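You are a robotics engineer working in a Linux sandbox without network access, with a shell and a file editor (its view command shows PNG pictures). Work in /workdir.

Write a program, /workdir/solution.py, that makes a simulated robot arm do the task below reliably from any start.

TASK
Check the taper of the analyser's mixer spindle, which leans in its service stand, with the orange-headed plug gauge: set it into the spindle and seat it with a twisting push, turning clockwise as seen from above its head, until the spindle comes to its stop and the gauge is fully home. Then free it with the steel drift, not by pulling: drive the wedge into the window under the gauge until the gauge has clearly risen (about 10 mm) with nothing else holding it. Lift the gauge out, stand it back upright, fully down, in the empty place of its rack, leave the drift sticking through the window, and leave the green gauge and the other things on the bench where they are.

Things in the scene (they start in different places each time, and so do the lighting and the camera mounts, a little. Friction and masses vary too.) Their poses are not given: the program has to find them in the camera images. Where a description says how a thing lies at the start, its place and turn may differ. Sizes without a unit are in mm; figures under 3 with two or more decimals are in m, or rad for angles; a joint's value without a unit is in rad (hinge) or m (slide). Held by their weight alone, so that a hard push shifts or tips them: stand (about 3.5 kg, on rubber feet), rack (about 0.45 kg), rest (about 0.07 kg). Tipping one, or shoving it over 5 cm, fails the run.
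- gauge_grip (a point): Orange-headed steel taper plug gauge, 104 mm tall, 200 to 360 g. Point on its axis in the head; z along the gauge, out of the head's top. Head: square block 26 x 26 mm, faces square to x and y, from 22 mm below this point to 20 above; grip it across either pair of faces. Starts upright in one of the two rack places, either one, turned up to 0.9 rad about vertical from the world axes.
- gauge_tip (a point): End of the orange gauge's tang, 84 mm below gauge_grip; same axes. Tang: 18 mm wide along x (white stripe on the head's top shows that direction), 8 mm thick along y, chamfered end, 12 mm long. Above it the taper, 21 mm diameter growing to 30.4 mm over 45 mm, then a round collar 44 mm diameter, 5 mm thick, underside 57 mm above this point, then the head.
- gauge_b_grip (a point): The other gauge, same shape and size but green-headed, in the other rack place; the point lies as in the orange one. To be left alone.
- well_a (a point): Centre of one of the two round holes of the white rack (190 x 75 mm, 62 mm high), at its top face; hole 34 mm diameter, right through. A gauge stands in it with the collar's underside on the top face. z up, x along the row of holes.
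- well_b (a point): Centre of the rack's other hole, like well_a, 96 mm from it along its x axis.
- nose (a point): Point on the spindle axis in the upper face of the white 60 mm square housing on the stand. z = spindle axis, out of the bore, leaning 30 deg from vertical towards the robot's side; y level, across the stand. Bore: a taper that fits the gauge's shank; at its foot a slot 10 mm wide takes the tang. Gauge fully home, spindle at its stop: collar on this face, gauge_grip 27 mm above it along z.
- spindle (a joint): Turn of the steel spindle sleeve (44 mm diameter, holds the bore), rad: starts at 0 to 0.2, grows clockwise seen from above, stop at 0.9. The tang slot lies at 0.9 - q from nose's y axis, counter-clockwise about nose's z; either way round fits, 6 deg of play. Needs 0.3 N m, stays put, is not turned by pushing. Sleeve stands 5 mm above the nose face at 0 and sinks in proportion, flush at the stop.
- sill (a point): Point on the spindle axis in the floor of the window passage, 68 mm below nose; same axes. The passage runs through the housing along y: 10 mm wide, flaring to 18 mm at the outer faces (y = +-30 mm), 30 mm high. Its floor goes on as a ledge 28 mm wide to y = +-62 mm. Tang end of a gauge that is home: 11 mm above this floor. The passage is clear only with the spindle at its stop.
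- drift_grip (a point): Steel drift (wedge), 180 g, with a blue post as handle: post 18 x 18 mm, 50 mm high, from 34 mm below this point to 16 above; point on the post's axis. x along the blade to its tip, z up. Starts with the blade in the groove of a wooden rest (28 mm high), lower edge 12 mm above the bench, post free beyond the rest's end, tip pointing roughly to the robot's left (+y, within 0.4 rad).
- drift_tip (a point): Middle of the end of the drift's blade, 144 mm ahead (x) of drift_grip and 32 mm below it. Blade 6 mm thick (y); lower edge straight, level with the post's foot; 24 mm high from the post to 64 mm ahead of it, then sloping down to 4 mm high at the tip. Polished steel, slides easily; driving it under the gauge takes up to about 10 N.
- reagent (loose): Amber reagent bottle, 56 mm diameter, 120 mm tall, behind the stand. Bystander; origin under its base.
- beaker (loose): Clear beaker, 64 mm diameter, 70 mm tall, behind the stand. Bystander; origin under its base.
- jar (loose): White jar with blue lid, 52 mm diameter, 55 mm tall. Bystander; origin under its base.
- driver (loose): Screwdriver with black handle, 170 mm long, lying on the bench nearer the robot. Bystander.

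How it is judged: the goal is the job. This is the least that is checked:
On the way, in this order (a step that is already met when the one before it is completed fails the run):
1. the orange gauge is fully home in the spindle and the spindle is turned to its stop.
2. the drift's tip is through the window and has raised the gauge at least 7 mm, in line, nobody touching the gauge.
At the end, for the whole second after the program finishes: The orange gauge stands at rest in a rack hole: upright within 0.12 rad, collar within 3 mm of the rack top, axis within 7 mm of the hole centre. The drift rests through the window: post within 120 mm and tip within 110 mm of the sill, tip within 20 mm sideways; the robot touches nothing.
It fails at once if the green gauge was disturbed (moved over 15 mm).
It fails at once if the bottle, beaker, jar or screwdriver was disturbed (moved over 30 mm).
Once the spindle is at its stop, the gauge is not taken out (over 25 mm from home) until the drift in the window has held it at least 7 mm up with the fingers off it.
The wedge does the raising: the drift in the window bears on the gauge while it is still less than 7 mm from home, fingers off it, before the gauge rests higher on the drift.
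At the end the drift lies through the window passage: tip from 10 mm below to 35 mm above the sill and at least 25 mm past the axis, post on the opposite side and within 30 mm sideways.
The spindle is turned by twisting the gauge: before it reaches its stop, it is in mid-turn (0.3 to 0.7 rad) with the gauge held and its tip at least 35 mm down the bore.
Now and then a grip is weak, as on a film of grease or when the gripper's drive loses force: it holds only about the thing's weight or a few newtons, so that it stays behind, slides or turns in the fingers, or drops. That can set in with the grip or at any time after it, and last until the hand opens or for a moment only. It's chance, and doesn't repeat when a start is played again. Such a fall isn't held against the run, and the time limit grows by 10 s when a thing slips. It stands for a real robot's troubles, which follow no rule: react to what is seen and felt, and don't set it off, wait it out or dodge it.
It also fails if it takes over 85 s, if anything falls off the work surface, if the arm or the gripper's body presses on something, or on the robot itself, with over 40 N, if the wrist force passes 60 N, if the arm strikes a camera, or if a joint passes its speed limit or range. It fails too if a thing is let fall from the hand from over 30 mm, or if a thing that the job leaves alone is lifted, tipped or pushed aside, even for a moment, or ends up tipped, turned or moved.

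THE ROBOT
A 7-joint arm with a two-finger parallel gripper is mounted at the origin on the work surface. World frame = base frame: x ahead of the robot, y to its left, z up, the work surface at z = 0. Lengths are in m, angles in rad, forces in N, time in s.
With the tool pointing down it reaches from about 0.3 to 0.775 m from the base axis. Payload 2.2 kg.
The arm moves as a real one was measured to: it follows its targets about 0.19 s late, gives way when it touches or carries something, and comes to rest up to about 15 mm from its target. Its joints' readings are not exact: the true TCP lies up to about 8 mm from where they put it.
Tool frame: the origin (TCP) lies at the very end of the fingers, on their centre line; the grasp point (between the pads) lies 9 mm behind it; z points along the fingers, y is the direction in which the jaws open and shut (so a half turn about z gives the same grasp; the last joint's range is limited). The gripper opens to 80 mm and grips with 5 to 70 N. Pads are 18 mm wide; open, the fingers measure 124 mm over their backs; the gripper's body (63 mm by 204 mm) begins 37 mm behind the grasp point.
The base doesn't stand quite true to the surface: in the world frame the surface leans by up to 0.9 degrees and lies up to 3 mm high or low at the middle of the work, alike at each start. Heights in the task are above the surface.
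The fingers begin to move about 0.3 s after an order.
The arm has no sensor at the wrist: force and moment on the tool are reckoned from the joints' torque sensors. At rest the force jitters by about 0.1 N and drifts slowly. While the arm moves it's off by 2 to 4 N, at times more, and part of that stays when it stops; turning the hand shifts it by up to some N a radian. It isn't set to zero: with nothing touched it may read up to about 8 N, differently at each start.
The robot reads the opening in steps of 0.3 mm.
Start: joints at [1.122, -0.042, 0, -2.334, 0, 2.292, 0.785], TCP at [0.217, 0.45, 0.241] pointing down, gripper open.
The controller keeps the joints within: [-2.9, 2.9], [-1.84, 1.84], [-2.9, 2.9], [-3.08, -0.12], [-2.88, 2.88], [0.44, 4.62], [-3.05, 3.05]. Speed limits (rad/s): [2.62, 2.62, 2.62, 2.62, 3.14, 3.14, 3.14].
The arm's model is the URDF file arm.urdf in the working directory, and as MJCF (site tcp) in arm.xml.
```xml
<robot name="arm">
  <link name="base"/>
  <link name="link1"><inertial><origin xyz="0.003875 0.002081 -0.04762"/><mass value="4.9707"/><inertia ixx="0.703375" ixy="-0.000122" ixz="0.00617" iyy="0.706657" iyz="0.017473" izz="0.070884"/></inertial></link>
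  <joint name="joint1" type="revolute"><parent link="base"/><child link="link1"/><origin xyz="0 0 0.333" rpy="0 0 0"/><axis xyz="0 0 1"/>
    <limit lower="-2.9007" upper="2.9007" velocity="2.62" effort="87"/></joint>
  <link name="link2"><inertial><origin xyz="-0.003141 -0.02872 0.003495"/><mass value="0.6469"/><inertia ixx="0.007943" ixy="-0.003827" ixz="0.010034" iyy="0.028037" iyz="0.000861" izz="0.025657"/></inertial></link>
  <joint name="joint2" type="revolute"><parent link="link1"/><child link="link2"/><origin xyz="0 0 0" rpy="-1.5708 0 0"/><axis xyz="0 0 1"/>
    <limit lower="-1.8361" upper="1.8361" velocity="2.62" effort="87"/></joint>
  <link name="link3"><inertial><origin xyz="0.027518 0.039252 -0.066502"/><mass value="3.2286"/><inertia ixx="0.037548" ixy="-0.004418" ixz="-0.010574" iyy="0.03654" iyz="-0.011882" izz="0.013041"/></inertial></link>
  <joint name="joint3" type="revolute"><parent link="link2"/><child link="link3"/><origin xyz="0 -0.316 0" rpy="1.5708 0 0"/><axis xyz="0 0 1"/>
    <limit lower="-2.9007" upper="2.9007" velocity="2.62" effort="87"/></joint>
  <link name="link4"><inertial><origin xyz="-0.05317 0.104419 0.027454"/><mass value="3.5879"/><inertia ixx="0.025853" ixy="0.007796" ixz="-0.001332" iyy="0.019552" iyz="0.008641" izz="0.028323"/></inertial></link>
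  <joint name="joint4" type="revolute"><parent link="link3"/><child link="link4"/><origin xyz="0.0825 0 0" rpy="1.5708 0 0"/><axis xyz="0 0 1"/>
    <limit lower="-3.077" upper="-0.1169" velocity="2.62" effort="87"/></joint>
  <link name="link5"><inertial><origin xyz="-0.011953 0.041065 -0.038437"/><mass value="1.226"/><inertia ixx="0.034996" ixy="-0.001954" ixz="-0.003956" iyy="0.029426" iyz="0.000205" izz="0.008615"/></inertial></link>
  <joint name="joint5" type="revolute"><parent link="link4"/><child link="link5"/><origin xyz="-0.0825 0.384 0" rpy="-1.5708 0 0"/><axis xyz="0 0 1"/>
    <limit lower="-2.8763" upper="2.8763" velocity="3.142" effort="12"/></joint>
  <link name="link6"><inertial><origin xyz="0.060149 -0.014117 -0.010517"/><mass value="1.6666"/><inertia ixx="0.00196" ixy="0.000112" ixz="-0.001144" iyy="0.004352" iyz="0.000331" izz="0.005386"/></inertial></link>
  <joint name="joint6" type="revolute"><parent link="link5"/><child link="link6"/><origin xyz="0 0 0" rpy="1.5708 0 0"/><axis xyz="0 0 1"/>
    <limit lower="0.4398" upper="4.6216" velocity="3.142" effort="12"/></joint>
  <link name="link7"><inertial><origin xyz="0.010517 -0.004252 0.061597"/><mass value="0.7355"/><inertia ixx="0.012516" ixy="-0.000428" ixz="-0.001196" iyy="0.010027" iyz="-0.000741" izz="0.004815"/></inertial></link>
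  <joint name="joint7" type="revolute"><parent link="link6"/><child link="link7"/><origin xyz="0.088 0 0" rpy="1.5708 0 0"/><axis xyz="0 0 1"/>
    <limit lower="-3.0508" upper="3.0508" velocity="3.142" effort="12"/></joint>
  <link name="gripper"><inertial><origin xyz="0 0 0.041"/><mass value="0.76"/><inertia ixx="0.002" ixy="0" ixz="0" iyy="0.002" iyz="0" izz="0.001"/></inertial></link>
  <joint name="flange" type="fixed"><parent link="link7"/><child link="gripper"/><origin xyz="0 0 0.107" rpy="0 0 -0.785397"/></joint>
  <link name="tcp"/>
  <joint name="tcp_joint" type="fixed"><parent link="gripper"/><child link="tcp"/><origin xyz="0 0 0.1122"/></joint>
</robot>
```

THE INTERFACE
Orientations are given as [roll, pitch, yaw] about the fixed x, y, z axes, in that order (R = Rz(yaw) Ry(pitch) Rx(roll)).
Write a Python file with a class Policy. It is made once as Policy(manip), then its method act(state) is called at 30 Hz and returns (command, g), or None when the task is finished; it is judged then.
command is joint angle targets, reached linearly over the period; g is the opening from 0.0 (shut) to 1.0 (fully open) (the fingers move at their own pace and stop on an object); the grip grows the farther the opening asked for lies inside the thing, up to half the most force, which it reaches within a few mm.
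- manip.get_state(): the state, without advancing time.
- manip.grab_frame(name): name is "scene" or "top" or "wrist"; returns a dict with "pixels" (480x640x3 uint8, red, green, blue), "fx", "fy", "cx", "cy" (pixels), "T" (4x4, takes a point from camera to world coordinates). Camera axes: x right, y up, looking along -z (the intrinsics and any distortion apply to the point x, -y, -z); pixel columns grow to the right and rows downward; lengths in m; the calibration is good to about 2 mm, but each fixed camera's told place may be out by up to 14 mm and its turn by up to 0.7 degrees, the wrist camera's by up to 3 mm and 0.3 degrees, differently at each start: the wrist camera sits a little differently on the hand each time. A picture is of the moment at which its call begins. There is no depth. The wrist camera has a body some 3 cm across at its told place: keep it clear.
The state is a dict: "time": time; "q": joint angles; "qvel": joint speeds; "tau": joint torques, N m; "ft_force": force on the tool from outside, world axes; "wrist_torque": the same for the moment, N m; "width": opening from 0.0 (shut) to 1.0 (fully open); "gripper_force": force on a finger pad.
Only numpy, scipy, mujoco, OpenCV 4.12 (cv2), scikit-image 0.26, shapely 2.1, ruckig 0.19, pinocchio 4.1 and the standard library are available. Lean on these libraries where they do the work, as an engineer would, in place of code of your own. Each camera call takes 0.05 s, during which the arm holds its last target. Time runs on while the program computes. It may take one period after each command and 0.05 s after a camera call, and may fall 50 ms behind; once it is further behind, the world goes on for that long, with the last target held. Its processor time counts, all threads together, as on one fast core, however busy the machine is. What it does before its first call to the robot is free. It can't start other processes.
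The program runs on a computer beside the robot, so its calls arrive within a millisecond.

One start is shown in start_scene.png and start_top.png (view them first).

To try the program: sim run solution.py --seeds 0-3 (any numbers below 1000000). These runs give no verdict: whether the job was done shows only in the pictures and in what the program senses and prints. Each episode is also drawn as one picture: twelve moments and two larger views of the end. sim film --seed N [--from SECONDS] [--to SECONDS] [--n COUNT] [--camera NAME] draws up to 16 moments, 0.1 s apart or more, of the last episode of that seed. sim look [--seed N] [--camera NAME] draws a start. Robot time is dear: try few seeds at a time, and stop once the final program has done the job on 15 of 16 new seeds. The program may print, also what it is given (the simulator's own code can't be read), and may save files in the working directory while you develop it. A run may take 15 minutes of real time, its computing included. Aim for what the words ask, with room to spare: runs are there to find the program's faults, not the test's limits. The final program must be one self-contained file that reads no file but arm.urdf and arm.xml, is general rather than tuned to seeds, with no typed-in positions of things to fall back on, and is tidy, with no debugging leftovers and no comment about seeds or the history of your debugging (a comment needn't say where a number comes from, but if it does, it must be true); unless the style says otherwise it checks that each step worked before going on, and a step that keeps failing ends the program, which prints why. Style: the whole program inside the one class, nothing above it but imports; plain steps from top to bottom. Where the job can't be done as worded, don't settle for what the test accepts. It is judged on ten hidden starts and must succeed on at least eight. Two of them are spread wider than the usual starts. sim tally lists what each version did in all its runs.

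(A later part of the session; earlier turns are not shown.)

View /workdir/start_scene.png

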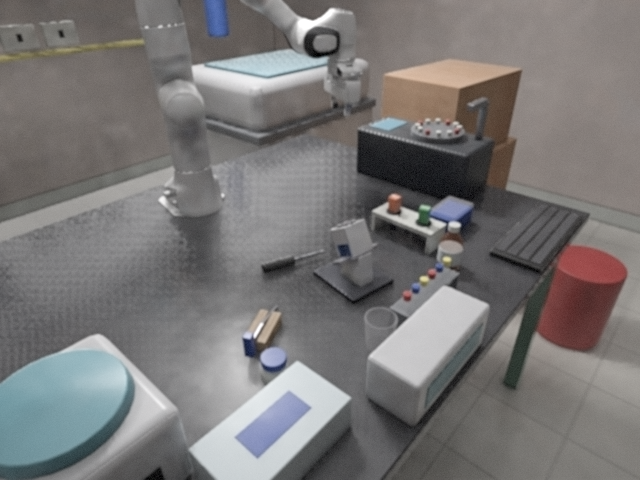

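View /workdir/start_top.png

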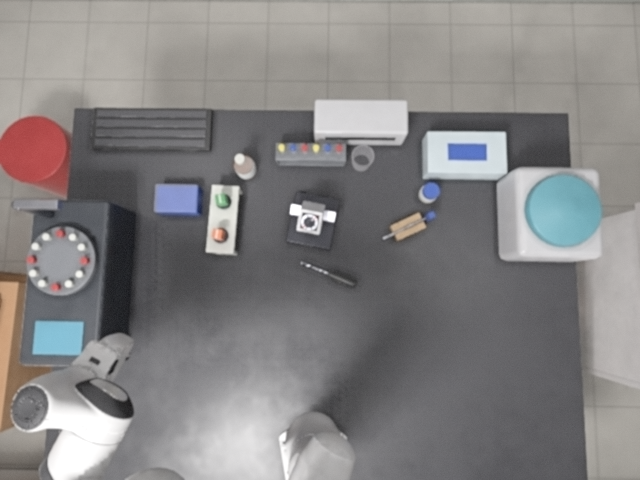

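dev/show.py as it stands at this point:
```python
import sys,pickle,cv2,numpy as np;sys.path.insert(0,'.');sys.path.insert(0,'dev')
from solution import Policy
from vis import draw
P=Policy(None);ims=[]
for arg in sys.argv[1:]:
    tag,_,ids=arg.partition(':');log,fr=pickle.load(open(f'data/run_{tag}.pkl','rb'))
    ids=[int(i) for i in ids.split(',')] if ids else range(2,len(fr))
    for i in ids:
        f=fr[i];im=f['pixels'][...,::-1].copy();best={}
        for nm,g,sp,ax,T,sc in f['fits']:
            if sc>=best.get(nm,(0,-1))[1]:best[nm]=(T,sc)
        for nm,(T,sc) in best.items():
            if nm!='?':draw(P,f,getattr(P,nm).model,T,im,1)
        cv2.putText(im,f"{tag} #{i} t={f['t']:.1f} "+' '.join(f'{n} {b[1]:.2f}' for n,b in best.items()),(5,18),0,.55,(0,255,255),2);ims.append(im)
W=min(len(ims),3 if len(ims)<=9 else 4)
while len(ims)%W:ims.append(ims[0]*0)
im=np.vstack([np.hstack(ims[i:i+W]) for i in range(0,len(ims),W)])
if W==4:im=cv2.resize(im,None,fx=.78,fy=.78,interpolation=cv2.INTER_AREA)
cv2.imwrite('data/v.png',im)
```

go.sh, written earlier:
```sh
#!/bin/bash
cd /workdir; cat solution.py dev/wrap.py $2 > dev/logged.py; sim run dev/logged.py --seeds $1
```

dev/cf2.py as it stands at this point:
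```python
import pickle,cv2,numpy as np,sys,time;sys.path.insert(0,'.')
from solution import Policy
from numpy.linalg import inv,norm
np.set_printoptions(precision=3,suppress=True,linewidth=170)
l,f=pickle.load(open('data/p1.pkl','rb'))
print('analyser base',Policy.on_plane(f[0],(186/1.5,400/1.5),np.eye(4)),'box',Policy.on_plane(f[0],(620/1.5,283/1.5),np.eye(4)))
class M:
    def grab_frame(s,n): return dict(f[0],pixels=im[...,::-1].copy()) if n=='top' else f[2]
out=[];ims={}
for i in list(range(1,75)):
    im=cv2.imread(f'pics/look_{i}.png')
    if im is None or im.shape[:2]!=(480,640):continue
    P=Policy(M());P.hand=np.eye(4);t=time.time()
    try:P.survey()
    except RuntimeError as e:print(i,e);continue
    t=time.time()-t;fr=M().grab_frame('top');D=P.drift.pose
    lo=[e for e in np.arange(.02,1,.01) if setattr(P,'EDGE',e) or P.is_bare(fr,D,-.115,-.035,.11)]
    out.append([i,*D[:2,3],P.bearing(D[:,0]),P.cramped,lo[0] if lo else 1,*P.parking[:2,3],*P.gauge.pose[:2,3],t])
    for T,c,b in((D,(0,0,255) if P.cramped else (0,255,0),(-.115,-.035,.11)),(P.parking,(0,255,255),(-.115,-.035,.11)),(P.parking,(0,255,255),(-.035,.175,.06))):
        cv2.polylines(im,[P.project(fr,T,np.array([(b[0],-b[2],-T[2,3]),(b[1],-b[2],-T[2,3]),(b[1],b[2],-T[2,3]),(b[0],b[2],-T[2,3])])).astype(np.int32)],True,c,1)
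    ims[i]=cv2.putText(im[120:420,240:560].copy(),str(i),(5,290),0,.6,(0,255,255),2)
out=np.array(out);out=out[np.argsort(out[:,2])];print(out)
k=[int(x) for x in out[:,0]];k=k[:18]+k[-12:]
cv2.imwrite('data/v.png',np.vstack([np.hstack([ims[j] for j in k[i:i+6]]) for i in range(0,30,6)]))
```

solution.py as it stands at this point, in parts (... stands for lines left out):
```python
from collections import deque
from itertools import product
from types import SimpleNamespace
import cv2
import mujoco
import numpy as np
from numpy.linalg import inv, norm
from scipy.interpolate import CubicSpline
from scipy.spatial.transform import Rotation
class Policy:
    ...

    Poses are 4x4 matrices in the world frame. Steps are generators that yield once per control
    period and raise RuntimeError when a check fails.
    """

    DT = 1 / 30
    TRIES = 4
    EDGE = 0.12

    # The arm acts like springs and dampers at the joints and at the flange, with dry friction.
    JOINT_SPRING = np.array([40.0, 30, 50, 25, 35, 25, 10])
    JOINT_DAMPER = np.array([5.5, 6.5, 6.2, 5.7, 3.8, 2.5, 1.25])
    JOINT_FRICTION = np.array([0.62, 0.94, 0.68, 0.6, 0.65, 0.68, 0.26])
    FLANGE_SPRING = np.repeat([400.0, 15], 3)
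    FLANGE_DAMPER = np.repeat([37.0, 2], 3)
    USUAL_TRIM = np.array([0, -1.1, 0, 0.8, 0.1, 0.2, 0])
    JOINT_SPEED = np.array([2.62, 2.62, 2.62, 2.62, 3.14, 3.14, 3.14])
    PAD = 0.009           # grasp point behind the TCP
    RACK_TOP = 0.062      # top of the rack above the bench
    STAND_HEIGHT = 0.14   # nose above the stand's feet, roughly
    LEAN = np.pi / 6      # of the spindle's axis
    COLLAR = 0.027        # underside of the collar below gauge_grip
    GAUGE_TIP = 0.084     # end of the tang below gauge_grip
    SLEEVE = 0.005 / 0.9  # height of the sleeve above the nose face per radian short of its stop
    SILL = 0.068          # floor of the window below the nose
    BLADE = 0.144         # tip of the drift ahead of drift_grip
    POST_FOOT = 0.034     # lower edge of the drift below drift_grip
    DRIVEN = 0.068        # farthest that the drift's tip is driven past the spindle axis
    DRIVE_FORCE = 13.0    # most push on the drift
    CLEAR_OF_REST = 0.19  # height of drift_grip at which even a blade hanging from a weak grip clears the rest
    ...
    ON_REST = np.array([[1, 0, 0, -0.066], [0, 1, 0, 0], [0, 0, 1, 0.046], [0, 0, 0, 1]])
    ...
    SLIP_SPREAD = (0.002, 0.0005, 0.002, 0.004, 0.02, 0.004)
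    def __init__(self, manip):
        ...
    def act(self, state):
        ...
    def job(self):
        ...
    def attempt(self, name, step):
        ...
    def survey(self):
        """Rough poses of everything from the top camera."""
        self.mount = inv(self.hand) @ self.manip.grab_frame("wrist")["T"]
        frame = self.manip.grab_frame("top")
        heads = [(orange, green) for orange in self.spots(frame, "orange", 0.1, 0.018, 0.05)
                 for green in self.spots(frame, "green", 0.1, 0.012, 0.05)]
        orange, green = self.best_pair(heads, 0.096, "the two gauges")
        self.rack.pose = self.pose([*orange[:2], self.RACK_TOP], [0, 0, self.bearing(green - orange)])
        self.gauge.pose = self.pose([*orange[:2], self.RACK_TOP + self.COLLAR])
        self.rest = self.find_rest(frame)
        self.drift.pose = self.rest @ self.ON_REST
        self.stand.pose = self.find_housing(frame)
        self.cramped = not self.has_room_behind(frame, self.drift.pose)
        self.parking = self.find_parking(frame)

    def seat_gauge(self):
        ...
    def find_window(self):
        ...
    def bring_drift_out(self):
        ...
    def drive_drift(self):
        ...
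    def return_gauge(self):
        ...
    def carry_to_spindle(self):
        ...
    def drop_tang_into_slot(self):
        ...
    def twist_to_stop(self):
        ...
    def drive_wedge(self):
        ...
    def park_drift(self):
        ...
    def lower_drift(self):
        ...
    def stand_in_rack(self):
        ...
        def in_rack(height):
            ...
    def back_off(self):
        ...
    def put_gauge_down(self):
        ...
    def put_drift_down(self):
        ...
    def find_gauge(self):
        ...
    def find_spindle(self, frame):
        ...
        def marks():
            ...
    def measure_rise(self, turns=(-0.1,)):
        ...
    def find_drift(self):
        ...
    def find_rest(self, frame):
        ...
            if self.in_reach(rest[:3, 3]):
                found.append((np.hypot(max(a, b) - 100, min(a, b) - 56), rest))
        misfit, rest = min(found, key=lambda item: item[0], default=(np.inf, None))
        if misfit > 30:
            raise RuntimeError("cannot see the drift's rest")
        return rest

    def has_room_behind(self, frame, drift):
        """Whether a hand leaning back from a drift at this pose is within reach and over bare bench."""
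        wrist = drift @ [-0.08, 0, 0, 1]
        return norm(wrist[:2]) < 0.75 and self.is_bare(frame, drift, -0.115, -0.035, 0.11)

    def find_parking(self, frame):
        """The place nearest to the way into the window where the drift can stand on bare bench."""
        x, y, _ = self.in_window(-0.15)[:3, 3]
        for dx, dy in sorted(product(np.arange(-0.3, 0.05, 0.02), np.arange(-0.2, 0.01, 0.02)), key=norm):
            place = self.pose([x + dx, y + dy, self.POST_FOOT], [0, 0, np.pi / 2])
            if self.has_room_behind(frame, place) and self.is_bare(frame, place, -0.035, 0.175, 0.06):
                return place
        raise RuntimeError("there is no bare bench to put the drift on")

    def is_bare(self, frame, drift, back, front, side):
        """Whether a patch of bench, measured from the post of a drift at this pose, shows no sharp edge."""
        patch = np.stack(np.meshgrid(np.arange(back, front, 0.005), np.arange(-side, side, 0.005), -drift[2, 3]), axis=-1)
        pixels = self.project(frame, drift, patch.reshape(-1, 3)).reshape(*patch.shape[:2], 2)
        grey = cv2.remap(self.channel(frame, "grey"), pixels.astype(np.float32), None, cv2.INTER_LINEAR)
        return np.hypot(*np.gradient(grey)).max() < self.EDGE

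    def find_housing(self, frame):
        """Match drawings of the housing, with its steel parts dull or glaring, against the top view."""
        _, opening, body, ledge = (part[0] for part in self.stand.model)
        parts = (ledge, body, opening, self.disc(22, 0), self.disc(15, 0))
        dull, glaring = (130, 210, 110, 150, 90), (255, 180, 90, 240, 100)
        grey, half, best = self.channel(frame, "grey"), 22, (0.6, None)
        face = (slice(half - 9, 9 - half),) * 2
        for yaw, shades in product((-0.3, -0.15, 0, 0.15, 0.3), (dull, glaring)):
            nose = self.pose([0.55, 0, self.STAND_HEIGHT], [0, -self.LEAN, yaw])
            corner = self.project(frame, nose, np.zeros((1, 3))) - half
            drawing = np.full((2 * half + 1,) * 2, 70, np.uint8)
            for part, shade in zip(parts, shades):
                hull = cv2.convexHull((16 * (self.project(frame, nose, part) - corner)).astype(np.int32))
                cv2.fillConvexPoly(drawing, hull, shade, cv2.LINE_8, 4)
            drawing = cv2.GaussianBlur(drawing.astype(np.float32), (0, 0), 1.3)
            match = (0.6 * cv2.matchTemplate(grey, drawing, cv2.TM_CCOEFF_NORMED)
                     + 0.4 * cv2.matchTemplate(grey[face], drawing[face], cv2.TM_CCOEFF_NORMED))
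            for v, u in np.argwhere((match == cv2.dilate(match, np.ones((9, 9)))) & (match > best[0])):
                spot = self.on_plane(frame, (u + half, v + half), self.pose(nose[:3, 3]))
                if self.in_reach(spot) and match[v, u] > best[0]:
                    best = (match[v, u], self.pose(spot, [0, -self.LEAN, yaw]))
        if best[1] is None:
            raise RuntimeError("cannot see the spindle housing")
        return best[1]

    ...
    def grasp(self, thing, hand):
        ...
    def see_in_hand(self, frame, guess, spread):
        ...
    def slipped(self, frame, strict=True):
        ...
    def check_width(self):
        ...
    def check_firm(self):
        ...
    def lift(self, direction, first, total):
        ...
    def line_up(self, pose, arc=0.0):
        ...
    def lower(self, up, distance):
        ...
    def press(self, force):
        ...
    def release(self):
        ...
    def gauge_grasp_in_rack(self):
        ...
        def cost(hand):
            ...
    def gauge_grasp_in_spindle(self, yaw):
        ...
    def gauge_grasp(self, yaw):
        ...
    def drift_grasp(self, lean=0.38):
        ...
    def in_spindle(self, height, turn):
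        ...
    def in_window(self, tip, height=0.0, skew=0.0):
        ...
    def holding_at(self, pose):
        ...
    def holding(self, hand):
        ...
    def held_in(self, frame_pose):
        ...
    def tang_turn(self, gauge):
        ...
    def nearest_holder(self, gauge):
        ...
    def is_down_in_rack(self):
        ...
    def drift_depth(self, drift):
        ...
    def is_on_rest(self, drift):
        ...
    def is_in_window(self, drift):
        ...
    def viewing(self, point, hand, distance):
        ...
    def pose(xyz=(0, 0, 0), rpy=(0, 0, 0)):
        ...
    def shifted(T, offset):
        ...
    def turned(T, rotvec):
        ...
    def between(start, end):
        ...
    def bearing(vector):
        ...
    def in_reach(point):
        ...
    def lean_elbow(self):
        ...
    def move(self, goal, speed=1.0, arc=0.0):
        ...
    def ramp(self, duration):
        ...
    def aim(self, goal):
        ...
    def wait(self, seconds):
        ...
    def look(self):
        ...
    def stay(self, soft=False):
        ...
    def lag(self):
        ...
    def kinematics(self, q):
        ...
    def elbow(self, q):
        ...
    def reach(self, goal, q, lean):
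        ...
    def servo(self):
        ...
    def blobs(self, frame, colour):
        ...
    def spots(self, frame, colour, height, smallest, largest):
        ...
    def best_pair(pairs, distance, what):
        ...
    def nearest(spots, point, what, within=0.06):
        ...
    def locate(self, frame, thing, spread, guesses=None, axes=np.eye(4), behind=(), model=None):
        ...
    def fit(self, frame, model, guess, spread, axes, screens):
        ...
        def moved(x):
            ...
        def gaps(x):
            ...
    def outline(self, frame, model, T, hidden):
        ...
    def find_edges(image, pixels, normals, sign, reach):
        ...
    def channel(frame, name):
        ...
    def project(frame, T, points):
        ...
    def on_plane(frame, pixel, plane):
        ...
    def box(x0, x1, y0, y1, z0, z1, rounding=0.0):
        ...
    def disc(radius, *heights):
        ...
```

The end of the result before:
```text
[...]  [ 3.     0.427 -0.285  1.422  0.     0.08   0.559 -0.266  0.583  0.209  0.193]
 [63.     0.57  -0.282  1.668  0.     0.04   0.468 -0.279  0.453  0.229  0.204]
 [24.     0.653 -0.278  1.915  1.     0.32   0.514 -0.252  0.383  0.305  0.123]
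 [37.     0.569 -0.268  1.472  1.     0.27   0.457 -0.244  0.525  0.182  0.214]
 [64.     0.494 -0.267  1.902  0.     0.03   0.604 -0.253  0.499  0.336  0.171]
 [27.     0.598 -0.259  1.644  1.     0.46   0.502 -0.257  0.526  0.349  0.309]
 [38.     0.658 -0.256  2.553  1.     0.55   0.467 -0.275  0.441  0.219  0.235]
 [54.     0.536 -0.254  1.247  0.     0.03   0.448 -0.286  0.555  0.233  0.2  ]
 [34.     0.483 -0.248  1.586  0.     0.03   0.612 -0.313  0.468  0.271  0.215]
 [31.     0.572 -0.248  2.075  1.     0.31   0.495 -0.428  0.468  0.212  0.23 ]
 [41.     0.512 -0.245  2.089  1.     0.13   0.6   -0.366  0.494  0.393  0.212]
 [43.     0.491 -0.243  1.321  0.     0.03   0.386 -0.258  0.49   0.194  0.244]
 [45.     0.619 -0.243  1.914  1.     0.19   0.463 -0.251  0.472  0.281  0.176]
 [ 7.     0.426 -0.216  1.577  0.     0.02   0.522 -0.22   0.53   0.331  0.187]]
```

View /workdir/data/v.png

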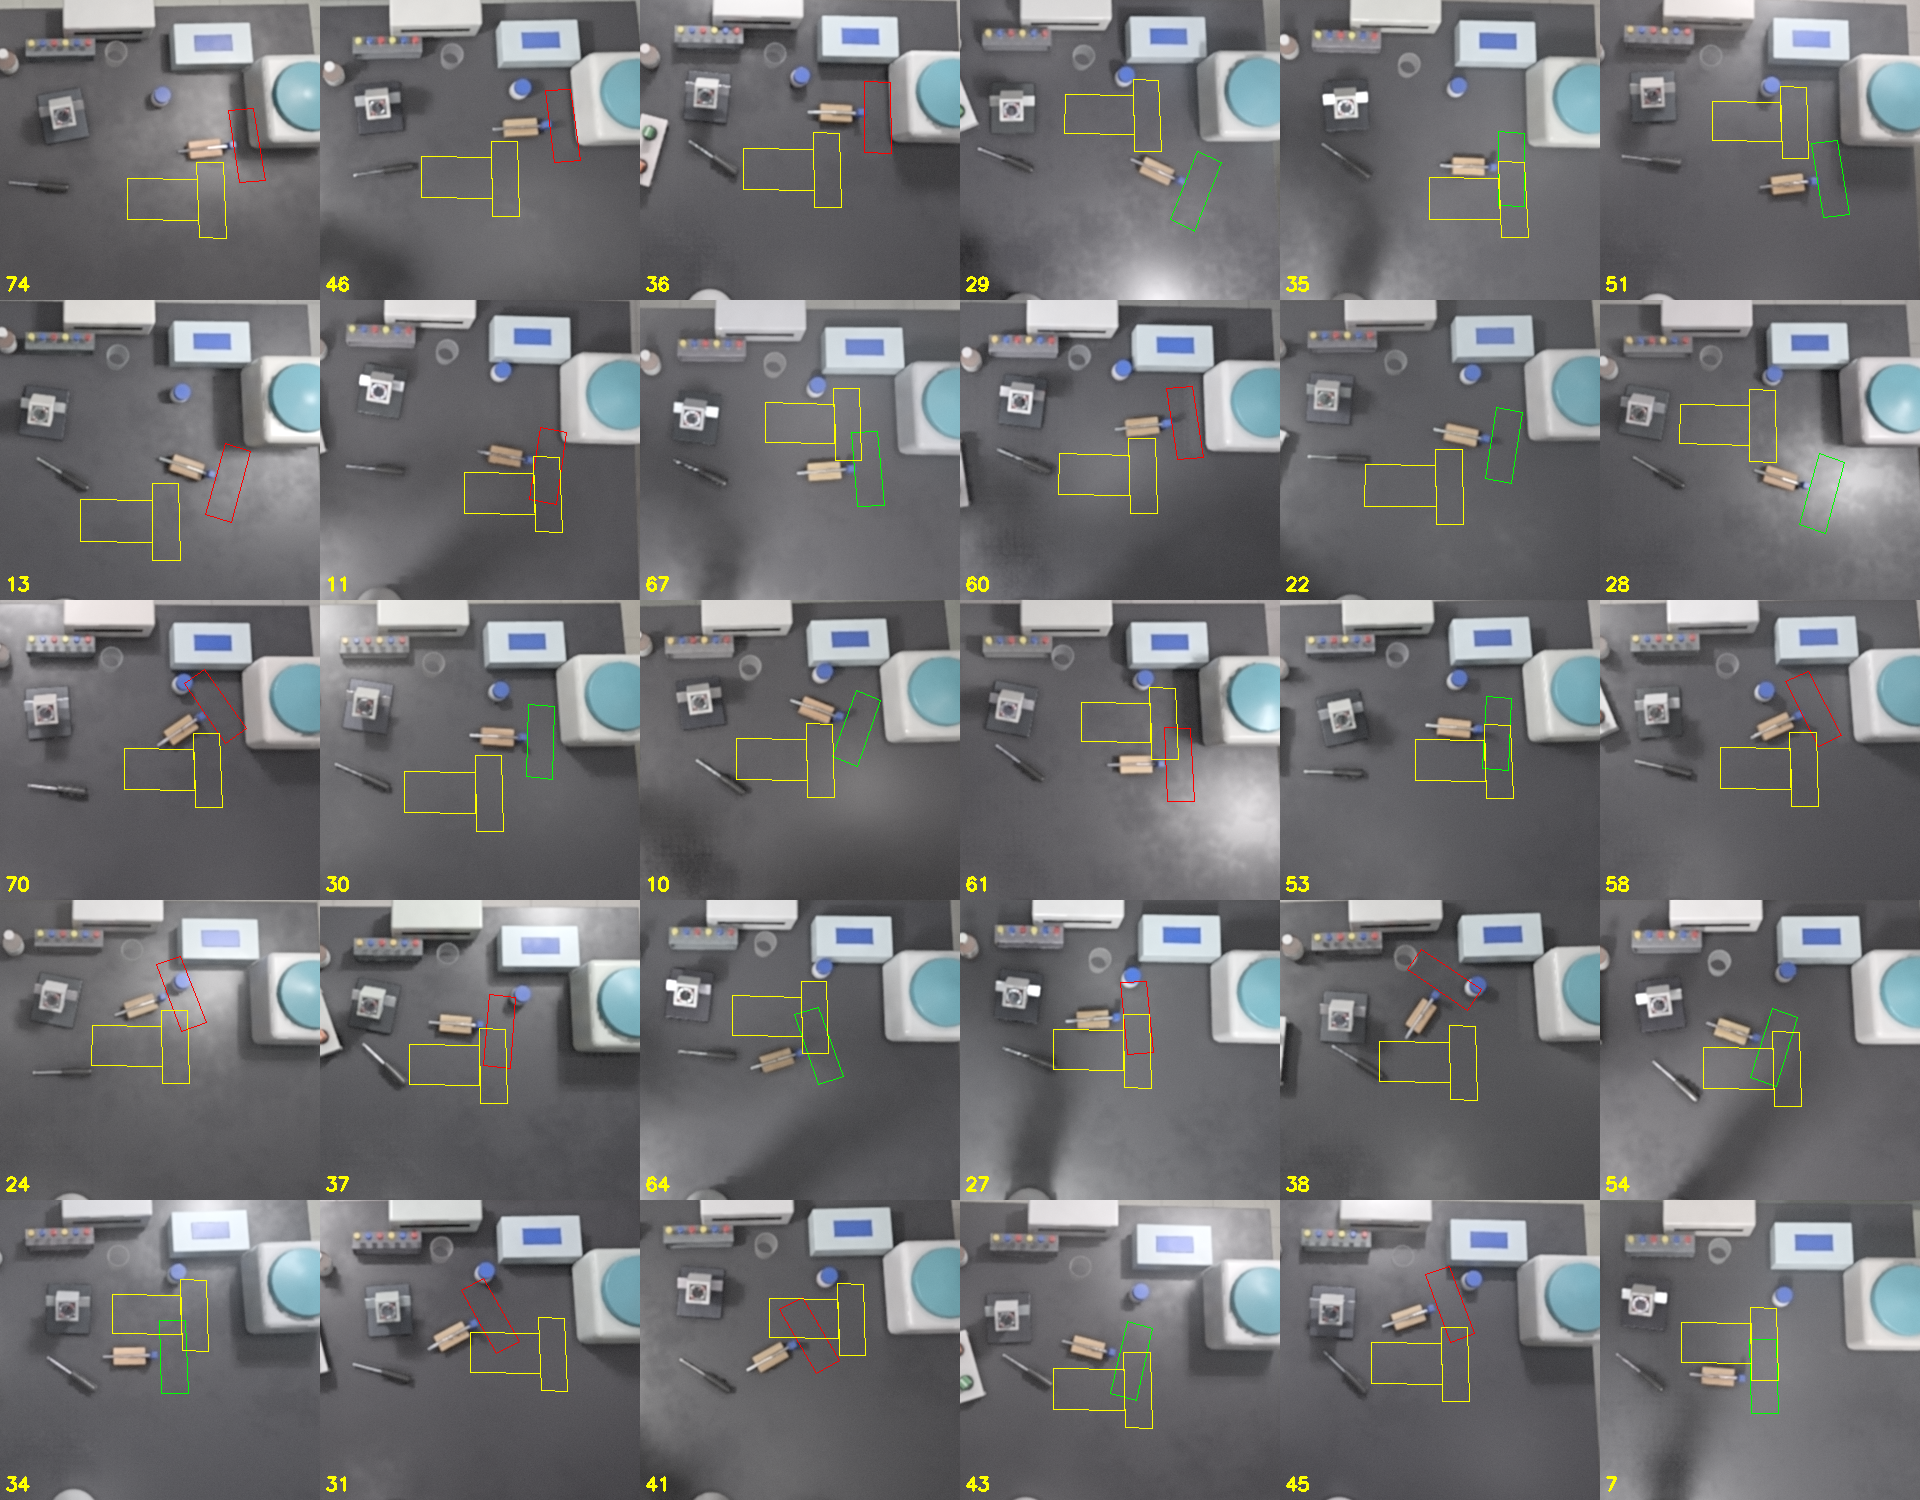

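```bash
cd /workdir && python3 - <<'EOF'
s=open('solution.py').read()
def rep(a,b,n=1):
    global s
    assert s.count(a)==n,(a,s.count(a))
    s=s.replace(a,b)
rep('    EDGE = 0.12\n','')
a=s.index('    def has_room_behind'); b=s.index('    def find_housing')
s=s[:a]+'''    def find_parking(self, frame):
        """A place near the way into the window where the drift can stand on bare bench."""
        x, y, _ = self.in_window(-0.19)[:3, 3]

        def cost(place):
            clutter = max(self.clutter_behind(frame, place), self.clutter(frame, place, -0.035, 0.185, 0.065))
            return clutter + 0.15 * norm(place[:2, 3] - [x, y])

        return min((self.pose([x - dx, y - dy, self.POST_FOOT], [0, 0, np.pi / 2])
                    for dx, dy in product(np.arange(0, 0.3, 0.02), np.arange(0, 0.12, 0.02))), key=cost)

    def clutter_behind(self, frame, drift):
        """The clutter under a hand that leans back from a drift at this pose; endless if it is out of reach."""
        wrist = drift @ [-0.08, 0, 0, 1]
        return self.clutter(frame, drift, -0.115, -0.035, 0.11) if norm(wrist[:2]) < 0.76 else np.inf

    def clutter(self, frame, drift, back, front, side):
        """The sharpest edge in a patch of bench, which is measured from the post of a drift at this pose."""
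        patch = np.stack(np.meshgrid(np.arange(back, front, 0.005), np.arange(-side, side, 0.005), -drift[2, 3]), axis=-1)
        pixels = self.project(frame, drift, patch.reshape(-1, 3)).reshape(*patch.shape[:2], 2)
        grey = cv2.remap(self.channel(frame, "grey"), pixels.astype(np.float32), None, cv2.INTER_LINEAR)
        return np.hypot(*np.gradient(grey)).max()

'''+s[b:]
rep('not self.has_room_behind(frame, self.drift.pose)','self.clutter_behind(frame, self.drift.pose) > 0.2')
open('solution.py','w').write(s)
s=open('dev/cf2.py').read()
s=s.replace("lo=[e for e in np.arange(.02,1,.01) if setattr(P,'EDGE',e) or P.is_bare(fr,D,-.115,-.035,.11)]","lo=[P.clutter_behind(fr,D)]").replace("k=k[:18]+k[-12:]","k=k[:15]+k[-15:]").replace("print(out)","print(out[:16]);print(out[:,4].mean(),out.min(0),out.max(0))")
open('dev/cf2.py','w').write(s)
EOF
python3 dev/cf2.py | grep -v "two gauges"
```

View /workdir/data/v.png

```text
analyser base [0.5   0.532 0.   ] box [ 0.756 -0.327  0.   ]
[[74.     0.515 -0.472  1.687  1.       inf  0.365 -0.417  0.488  0.306  0.191]
 [46.     0.577 -0.462  1.654  1.       inf  0.406 -0.3    0.467  0.328  0.218]
 [36.     0.611 -0.447  1.532  1.       inf  0.44  -0.326  0.445  0.182  0.238]
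 [29.     0.417 -0.44   1.144  0.     0.045  0.611 -0.311  0.685  0.234  0.213]
 [35.     0.454 -0.422  1.525  0.     0.052  0.567 -0.422  0.451  0.281  0.244]
 [51.     0.412 -0.418  1.697  0.     0.065  0.549 -0.372  0.513  0.377  0.217]
 [13.     0.433 -0.413  1.265  1.     0.201  0.289 -0.26   0.404  0.372  0.307]
 [11.     0.474 -0.413  1.39   1.     0.422  0.35  -0.407  0.522  0.219  0.304]
 [67.     0.447 -0.41   1.625  0.     0.041  0.319 -0.393  0.536  0.25   0.258]
 [60.     0.581 -0.407  1.687  1.       inf  0.423 -0.353  0.378  0.202  0.227]
 [22.     0.536 -0.402  1.377  0.     0.067  0.37  -0.293  0.42   0.255  0.223]
 [23.     0.49  -0.4    1.588  0.     0.083  0.584 -0.4    0.589  0.261  0.239]
 [28.     0.401 -0.394  1.265  0.     0.058  0.552 -0.315  0.376  0.379  0.25 ]
 [70.     0.599 -0.392  2.167  1.       inf  0.412 -0.349  0.374  0.365  0.243]
 [30.     0.537 -0.391  1.506  0.     0.105  0.371 -0.271  0.637  0.257  0.217]
 [10.     0.6   -0.386  1.202  0.     0.1    0.48  -0.365  0.567  0.313  0.295]]
0.27692307692307694 [ 2.     0.351 -0.472  1.011  0.     0.015  0.289 -0.427  0.368  0.111  0.191] [74.     0.658 -0.216  2.553  1.       inf  0.611 -0.26   0.685  0.393  0.307]
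```

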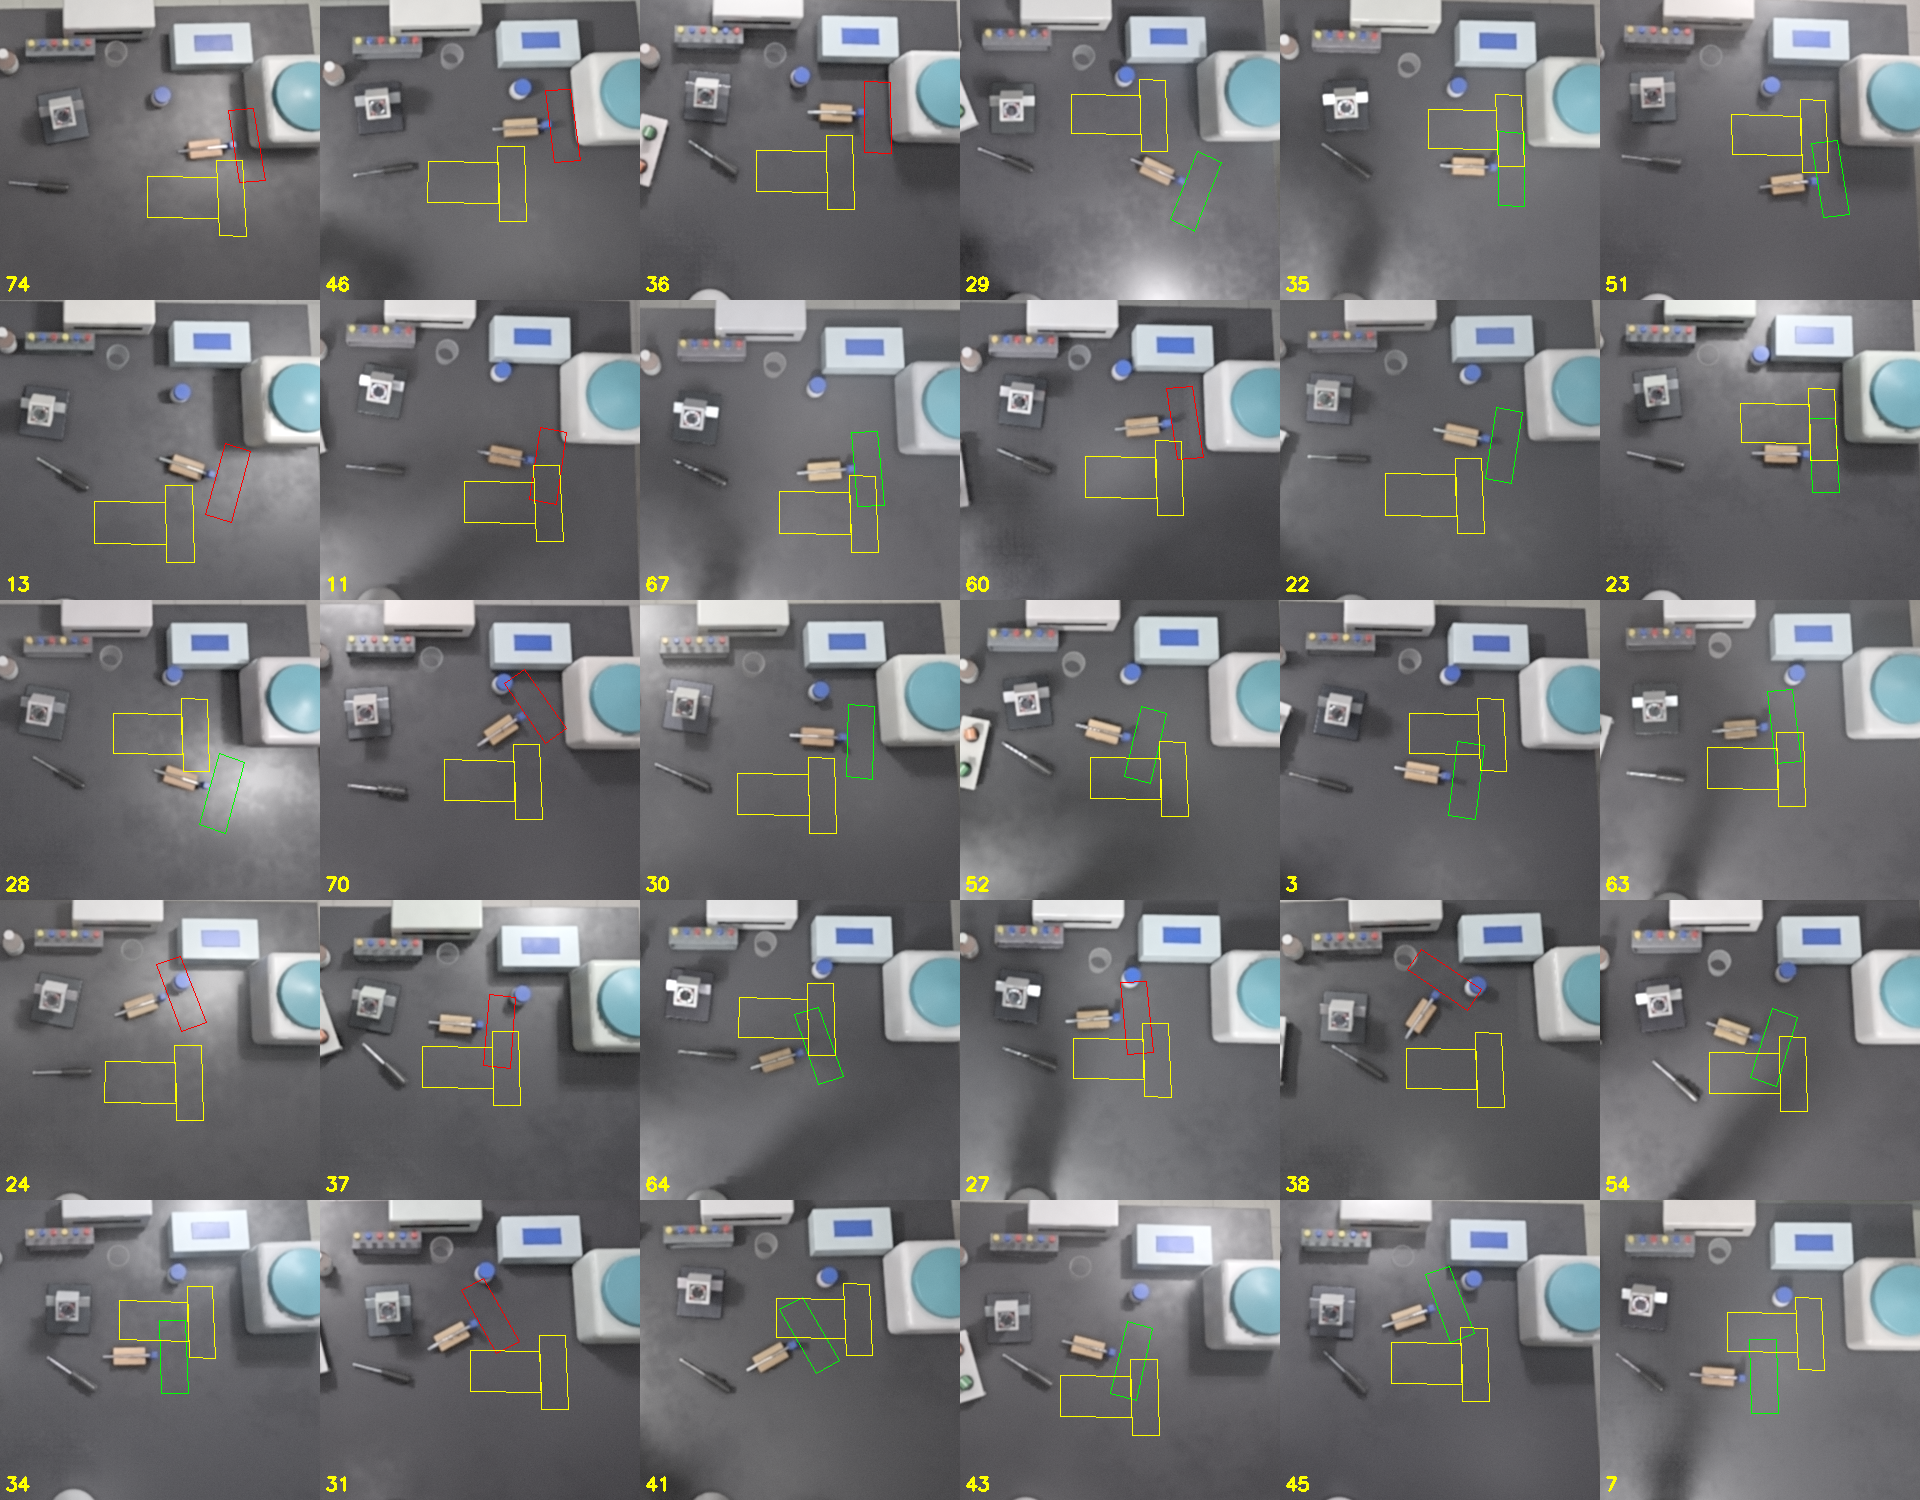

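```bash
cd /workdir && dev/go.sh 301 2>&1 | cut -c1-150
```

```text
seed 301: ran (63.01 s, 0.16 s of it while the program computed)
  peaks (forces smoothed over 0.04 s; joint_speed as a share of its limit): {'wrist_N': 14.9, 'joint_speed': 0.62}
  printed:
    2.7 #2 gauge [509.8 309.2  85. ] [  0.3   0.1 161.3] sc 0.85
    3.6 #3 gauge [508.8 310.2  87.2] [  0.3   0.2 161.1] sc 0.86
    5.9 #5   hand gauge px 0.7 sc 0.91 f 35
    8.6 #6   hand gauge px 1.4 sc 0.91 f 35
    8.6 #6 stand [582.1   9.4 141.4] [ -1.4 -29.8  10.8] sc 0.91
    9.4 #7   hand gauge px 1.3 sc 0.91 f 35
    16.0 #8 stand [583.3  12.2 141.6] [ -1.7 -29.9  10.9] sc 0.88
    16.0 #8 gauge [569.5  10.3 165.6] [-30.2  -1.9  93.9] sc 0.89
       RISE [ 0.1 -0.2  0.8] [-0.2 -0.4 -7.1]
    18.6 #9 stand [582.3   7.5 139.4] [ -1.8 -29.6  11. ] sc 0.93
    22.7 #10 drift [ 503.9 -468.9   42.9] [ 0.2 -0.  95. ] sc 0.87
    24.0 #11 drift [ 503.9 -468.9   42.9] [ 0.2 -0.  95. ] sc 0.43
    Trying to bring the drift into the open: cannot make out the drift.
    27.5 #12 drift [ 504.4 -466.5   47.9] [ 0.3 -0.1 95.4] sc 0.84
    28.6 #13 drift [ 506.7 -464.9   53.9] [ 0.2 -0.1 95.3] sc 0.76
    30.8 #15   hand drift px 1.5 sc 0.53 f 35
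    33.4 #16   hand drift px 4.0 sc 0.52 f 35
    38.6 #17 drift [ 377.3 -353.5   37.4] [ 0.2  0.2 90.1] sc 0.89
    39.6 #18 drift [ 377.7 -352.1   39.4] [ 0.4  0.  90. ] sc 0.84
    41.8 #20   hand drift px 0.4 sc 0.91 f 35
    44.4 #21   hand drift px 2.0 sc 0.69 f 35
    52.0 #22 stand [583.6   9.1 142.2] [ -1.7 -29.6  10.9] sc 0.79
    52.0 #22 gauge [563.9   6.4 171.7] [-31.9  -2.8  93.7] sc 0.86
       RISE [-1.6  0.   8.5] [ 0.6 -2.3 -7.7]
    The drift holds the gauge 8.5 mm up.
    52.5 #23 gauge [563.8   6.5 171. ] [-32.1  -2.9  94.3] sc 0.89
    54.8 #25   hand gauge px 0.8 sc 0.90 f 35
    57.2 #26   hand gauge px 0.8 sc 0.94 f 35
    57.2 #26 rack [509.7 308.5  62.1] [  0.1   0.  159.3] sc 0.97
    58.0 #27   hand gauge px 0.9 sc 0.85 f 35
    61.7 #28 gauge [511.4 308.8  87.2] [-0.5  0.6 90.1] sc 0.89
    61.7 #28 rack [509.8 310.1  62.6] [  0.1   0.1 159.3] sc 0.95
    Done: gauge seated, freed with the drift and back in its rack.
    saved 6727 weak []
seed 301 drawn, picture: /workdir/pics/film_52_301.png
1 run
```

```bash
cd /workdir && python3 dev/show.py 6727:10,11,13,14,15,16
```

View /workdir/data/v.png

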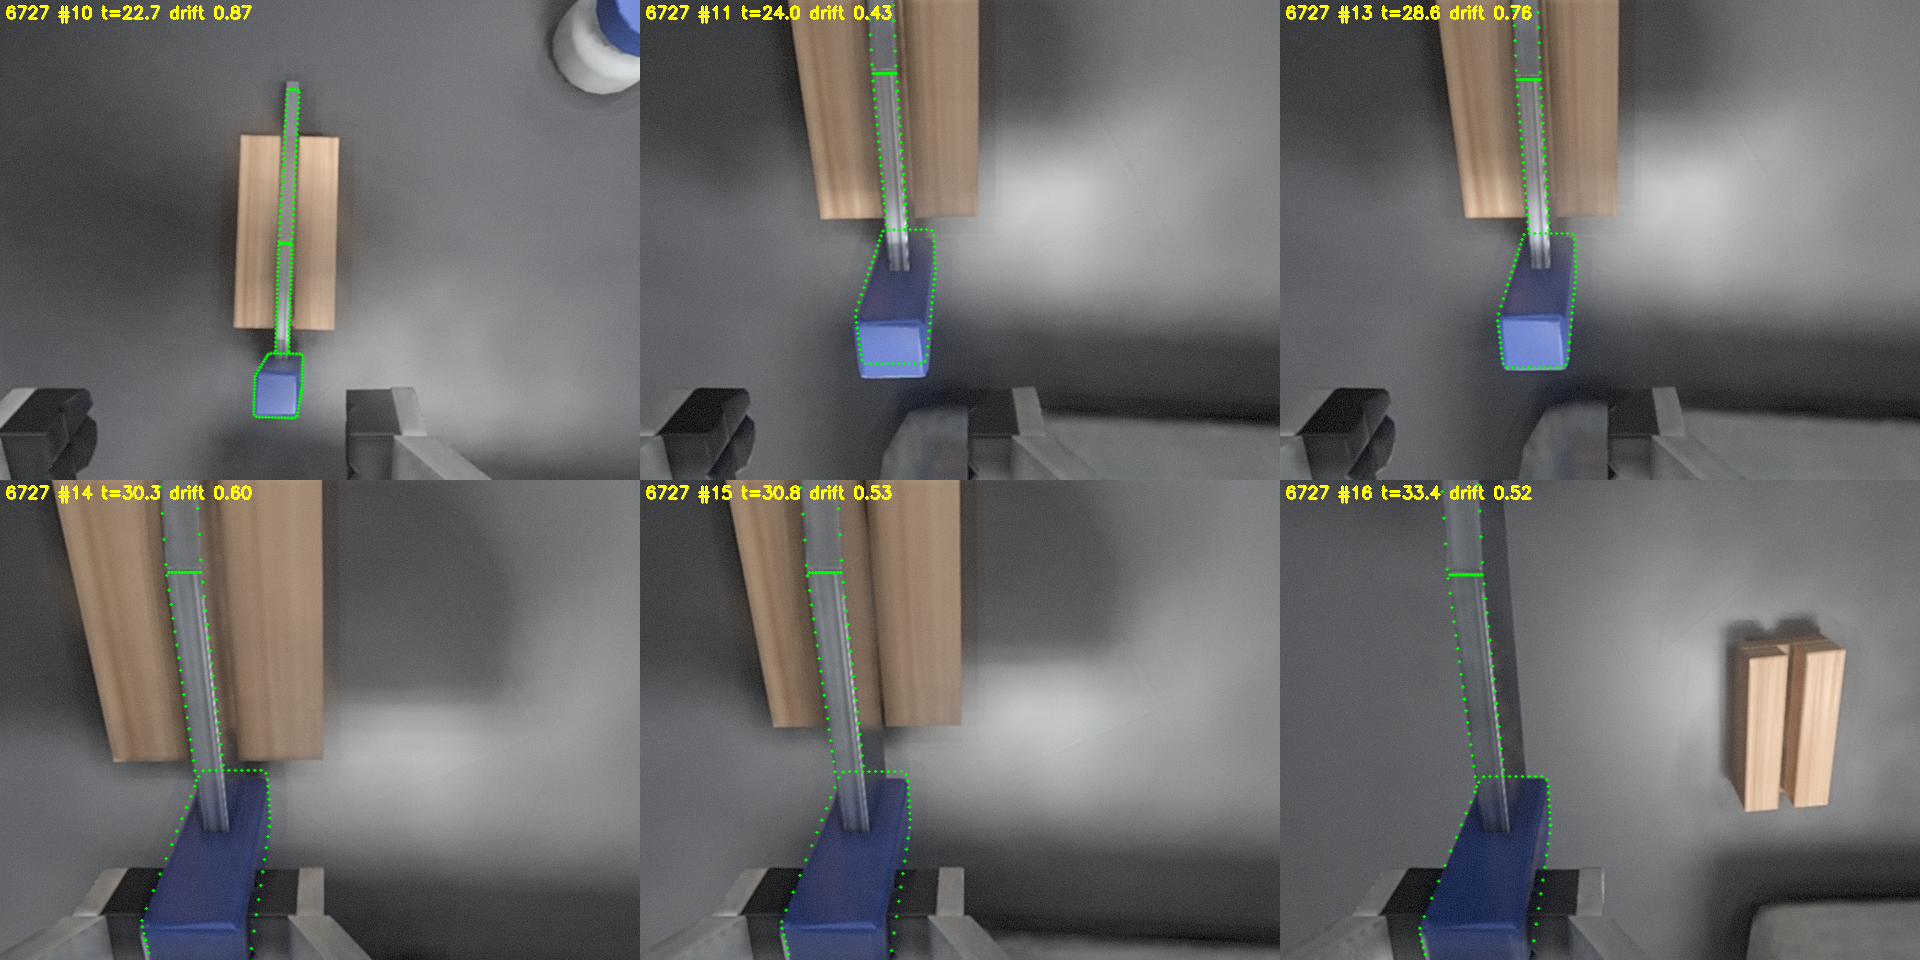

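```bash
cd /workdir && cat > dev/dz.py <<'EOF'
import sys,pickle,glob,numpy as np;sys.path.insert(0,'.')
from solution import Policy
from numpy.linalg import inv,norm
np.set_printoptions(suppress=True,precision=1)
P=Policy(None)
for fn in sorted(glob.glob('data/run_*.pkl')):
    log,fr=pickle.load(open(fn,'rb'))
    for i,f in enumerate(fr):
        F=[x for x in f['fits'] if x[0]=='drift' and x[2][0] in(.01,.003) and x[2][1] in (.01,.003) and np.allclose(x[3],np.eye(4))]
        if not F: continue
        nm,g,sp,ax,T,sc=max(F,key=lambda x:x[5])
        ray=f['T'][:3,3]-T[:3,3];ray/=ray[2];o=[]
        for dz in(-.006,0,.006,.012):
            T2,s2=P.fit(f,P.drift.model,P.shifted(T,dz*ray),sp,ax,[]);o.append(f'{T2[2,3]*1e3:.1f}/{s2:.2f}')
        print(fn[9:13],i,'far ' if sp[0]==.01 else 'near',f'guess {g[2,3]*1e3:.1f} -> {T[2,3]*1e3:.1f}/{sc:.2f} |',*o)
EOF
python3 dev/dz.py
```

```text
0118 10 far  guess 34.1 -> 46.9/0.93 | 47.4/0.93 47.6/0.93 47.7/0.94 47.9/0.94
0118 11 near guess 46.9 -> 46.5/0.90 | 45.0/0.92 46.6/0.92 47.8/0.92 52.6/0.77
0118 15 far  guess 34.1 -> 46.4/0.94 | 46.9/0.94 47.0/0.95 47.2/0.94 47.4/0.96
0118 16 near guess 46.4 -> 46.6/0.91 | 45.3/0.91 46.7/0.90 48.0/0.92 52.6/0.78
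0118 19 far  guess 34.1 -> 46.9/0.94 | 47.5/0.95 47.7/0.95 47.9/0.95 48.1/0.95
0118 20 near guess 46.9 -> 46.7/0.89 | 45.5/0.88 46.8/0.90 48.3/0.92 52.8/0.79
047f 10 far  guess 44.3 -> 50.5/0.92 | 51.7/0.96 53.2/0.94 53.8/0.94 54.1/0.94
047f 11 near guess 50.5 -> 49.9/0.86 | 48.7/0.92 49.8/0.92 52.2/0.86 57.8/0.80
10a2 14 far  guess 38.0 -> 49.1/0.95 | 49.3/0.95 49.5/0.96 49.7/0.96 49.9/0.96
10a2 15 near guess 49.1 -> 50.7/0.83 | 47.0/0.87 50.9/0.84 52.1/0.86 57.0/0.74
291d 10 far  guess 38.5 -> 49.8/0.94 | 50.1/0.93 50.2/0.93 50.5/0.94 50.7/0.94
291d 11 near guess 49.8 -> 49.7/0.88 | 48.8/0.88 49.9/0.88 51.3/0.91 58.0/0.69
291d 17 near guess 109.8 -> 109.0/0.82 | 101.8/0.78 106.6/0.67 112.4/0.63 119.2/0.44
4090 10 far  guess 44.0 -> 54.4/0.92 | 54.7/0.92 54.9/0.92 55.0/0.92 55.2/0.92
4090 11 near guess 54.4 -> 52.5/0.90 | 50.5/0.90 51.7/0.91 54.8/0.86 61.2/0.76
4d9c 10 far  guess 43.6 -> 48.2/0.93 | 48.2/0.96 48.4/0.97 48.6/0.97 48.9/0.97
4d9c 11 near guess 48.2 -> 49.3/0.84 | 46.8/0.89 49.5/0.91 51.1/0.89 56.5/0.80
6727 10 far  guess 36.0 -> 42.9/0.87 | 48.4/0.87 48.7/0.88 49.0/0.88 49.3/0.88
6727 11 near guess 42.9 -> 48.8/0.43 | 48.0/0.43 54.2/0.80 54.6/0.80 55.2/0.80
6727 12 far  guess 36.0 -> 47.9/0.84 | 47.9/0.84 48.2/0.84 48.5/0.84 48.8/0.84
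6727 13 near guess 47.9 -> 53.9/0.76 | 53.9/0.77 54.4/0.78 55.2/0.79 60.6/0.66
6727 17 far  guess 36.0 -> 37.4/0.89 | 37.6/0.89 37.9/0.89 38.3/0.89 38.6/0.89
6727 18 near guess 37.4 -> 39.4/0.84 | 36.7/0.81 39.6/0.84 40.8/0.85 45.5/0.58
9390 10 far  guess 45.8 -> 48.3/0.92 | 48.9/0.92 49.1/0.92 49.3/0.92 49.6/0.92
9390 11 near guess 48.3 -> 47.8/0.81 | 45.9/0.82 47.9/0.81 51.5/0.76 58.0/0.65
b914 10 far  guess 35.6 -> 49.4/0.87 | 50.0/0.88 50.3/0.89 50.7/0.90 50.9/0.89
b914 11 near guess 49.4 -> 51.0/0.82 | 49.6/0.81 51.2/0.81 52.1/0.81 56.1/0.63
e6d4 10 far  guess 41.4 -> 48.2/0.96 | 48.5/0.96 48.7/0.96 49.0/0.96 49.2/0.96
e6d4 11 near guess 48.2 -> 48.3/0.89 | 47.3/0.88 48.4/0.89 49.9/0.89 55.8/0.72
e6f7 10 far  guess 34.2 -> 48.1/0.97 | 48.5/0.97 48.7/0.97 48.8/0.97 49.1/0.97
e6f7 11 near guess 48.1 -> 48.4/0.93 | 45.3/0.94 48.5/0.93 49.9/0.93 55.5/0.73
e6f7 17 far  guess 34.2 -> 37.4/0.98 | 38.1/0.98 38.3/0.98 38.5/0.98 38.7/0.98
e6f7 18 near guess 37.4 -> 37.6/0.94 | 36.1/0.93 37.7/0.94 40.0/0.90 45.8/0.80
e917 10 far  guess 37.3 -> 51.5/0.94 | 52.6/0.94 53.1/0.94 53.7/0.95 54.2/0.94
e917 11 near guess 51.5 -> 51.5/0.90 | 50.6/0.90 51.6/0.91 52.9/0.90 59.0/0.69
f74f 15 far  guess 44.9 -> 49.3/0.89 | 49.6/0.89 49.9/0.89 50.1/0.89 50.4/0.89
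f74f 16 near guess 49.3 -> 50.4/0.81 | 49.1/0.82 50.6/0.81 51.6/0.82 56.8/0.71
f74f 19 far  guess 44.9 -> 49.1/0.91 | 49.7/0.92 50.0/0.92 50.2/0.92 50.6/0.93
f74f 20 near guess 49.1 -> 50.6/0.84 | 49.2/0.84 50.8/0.84 51.8/0.85 57.0/0.72
```

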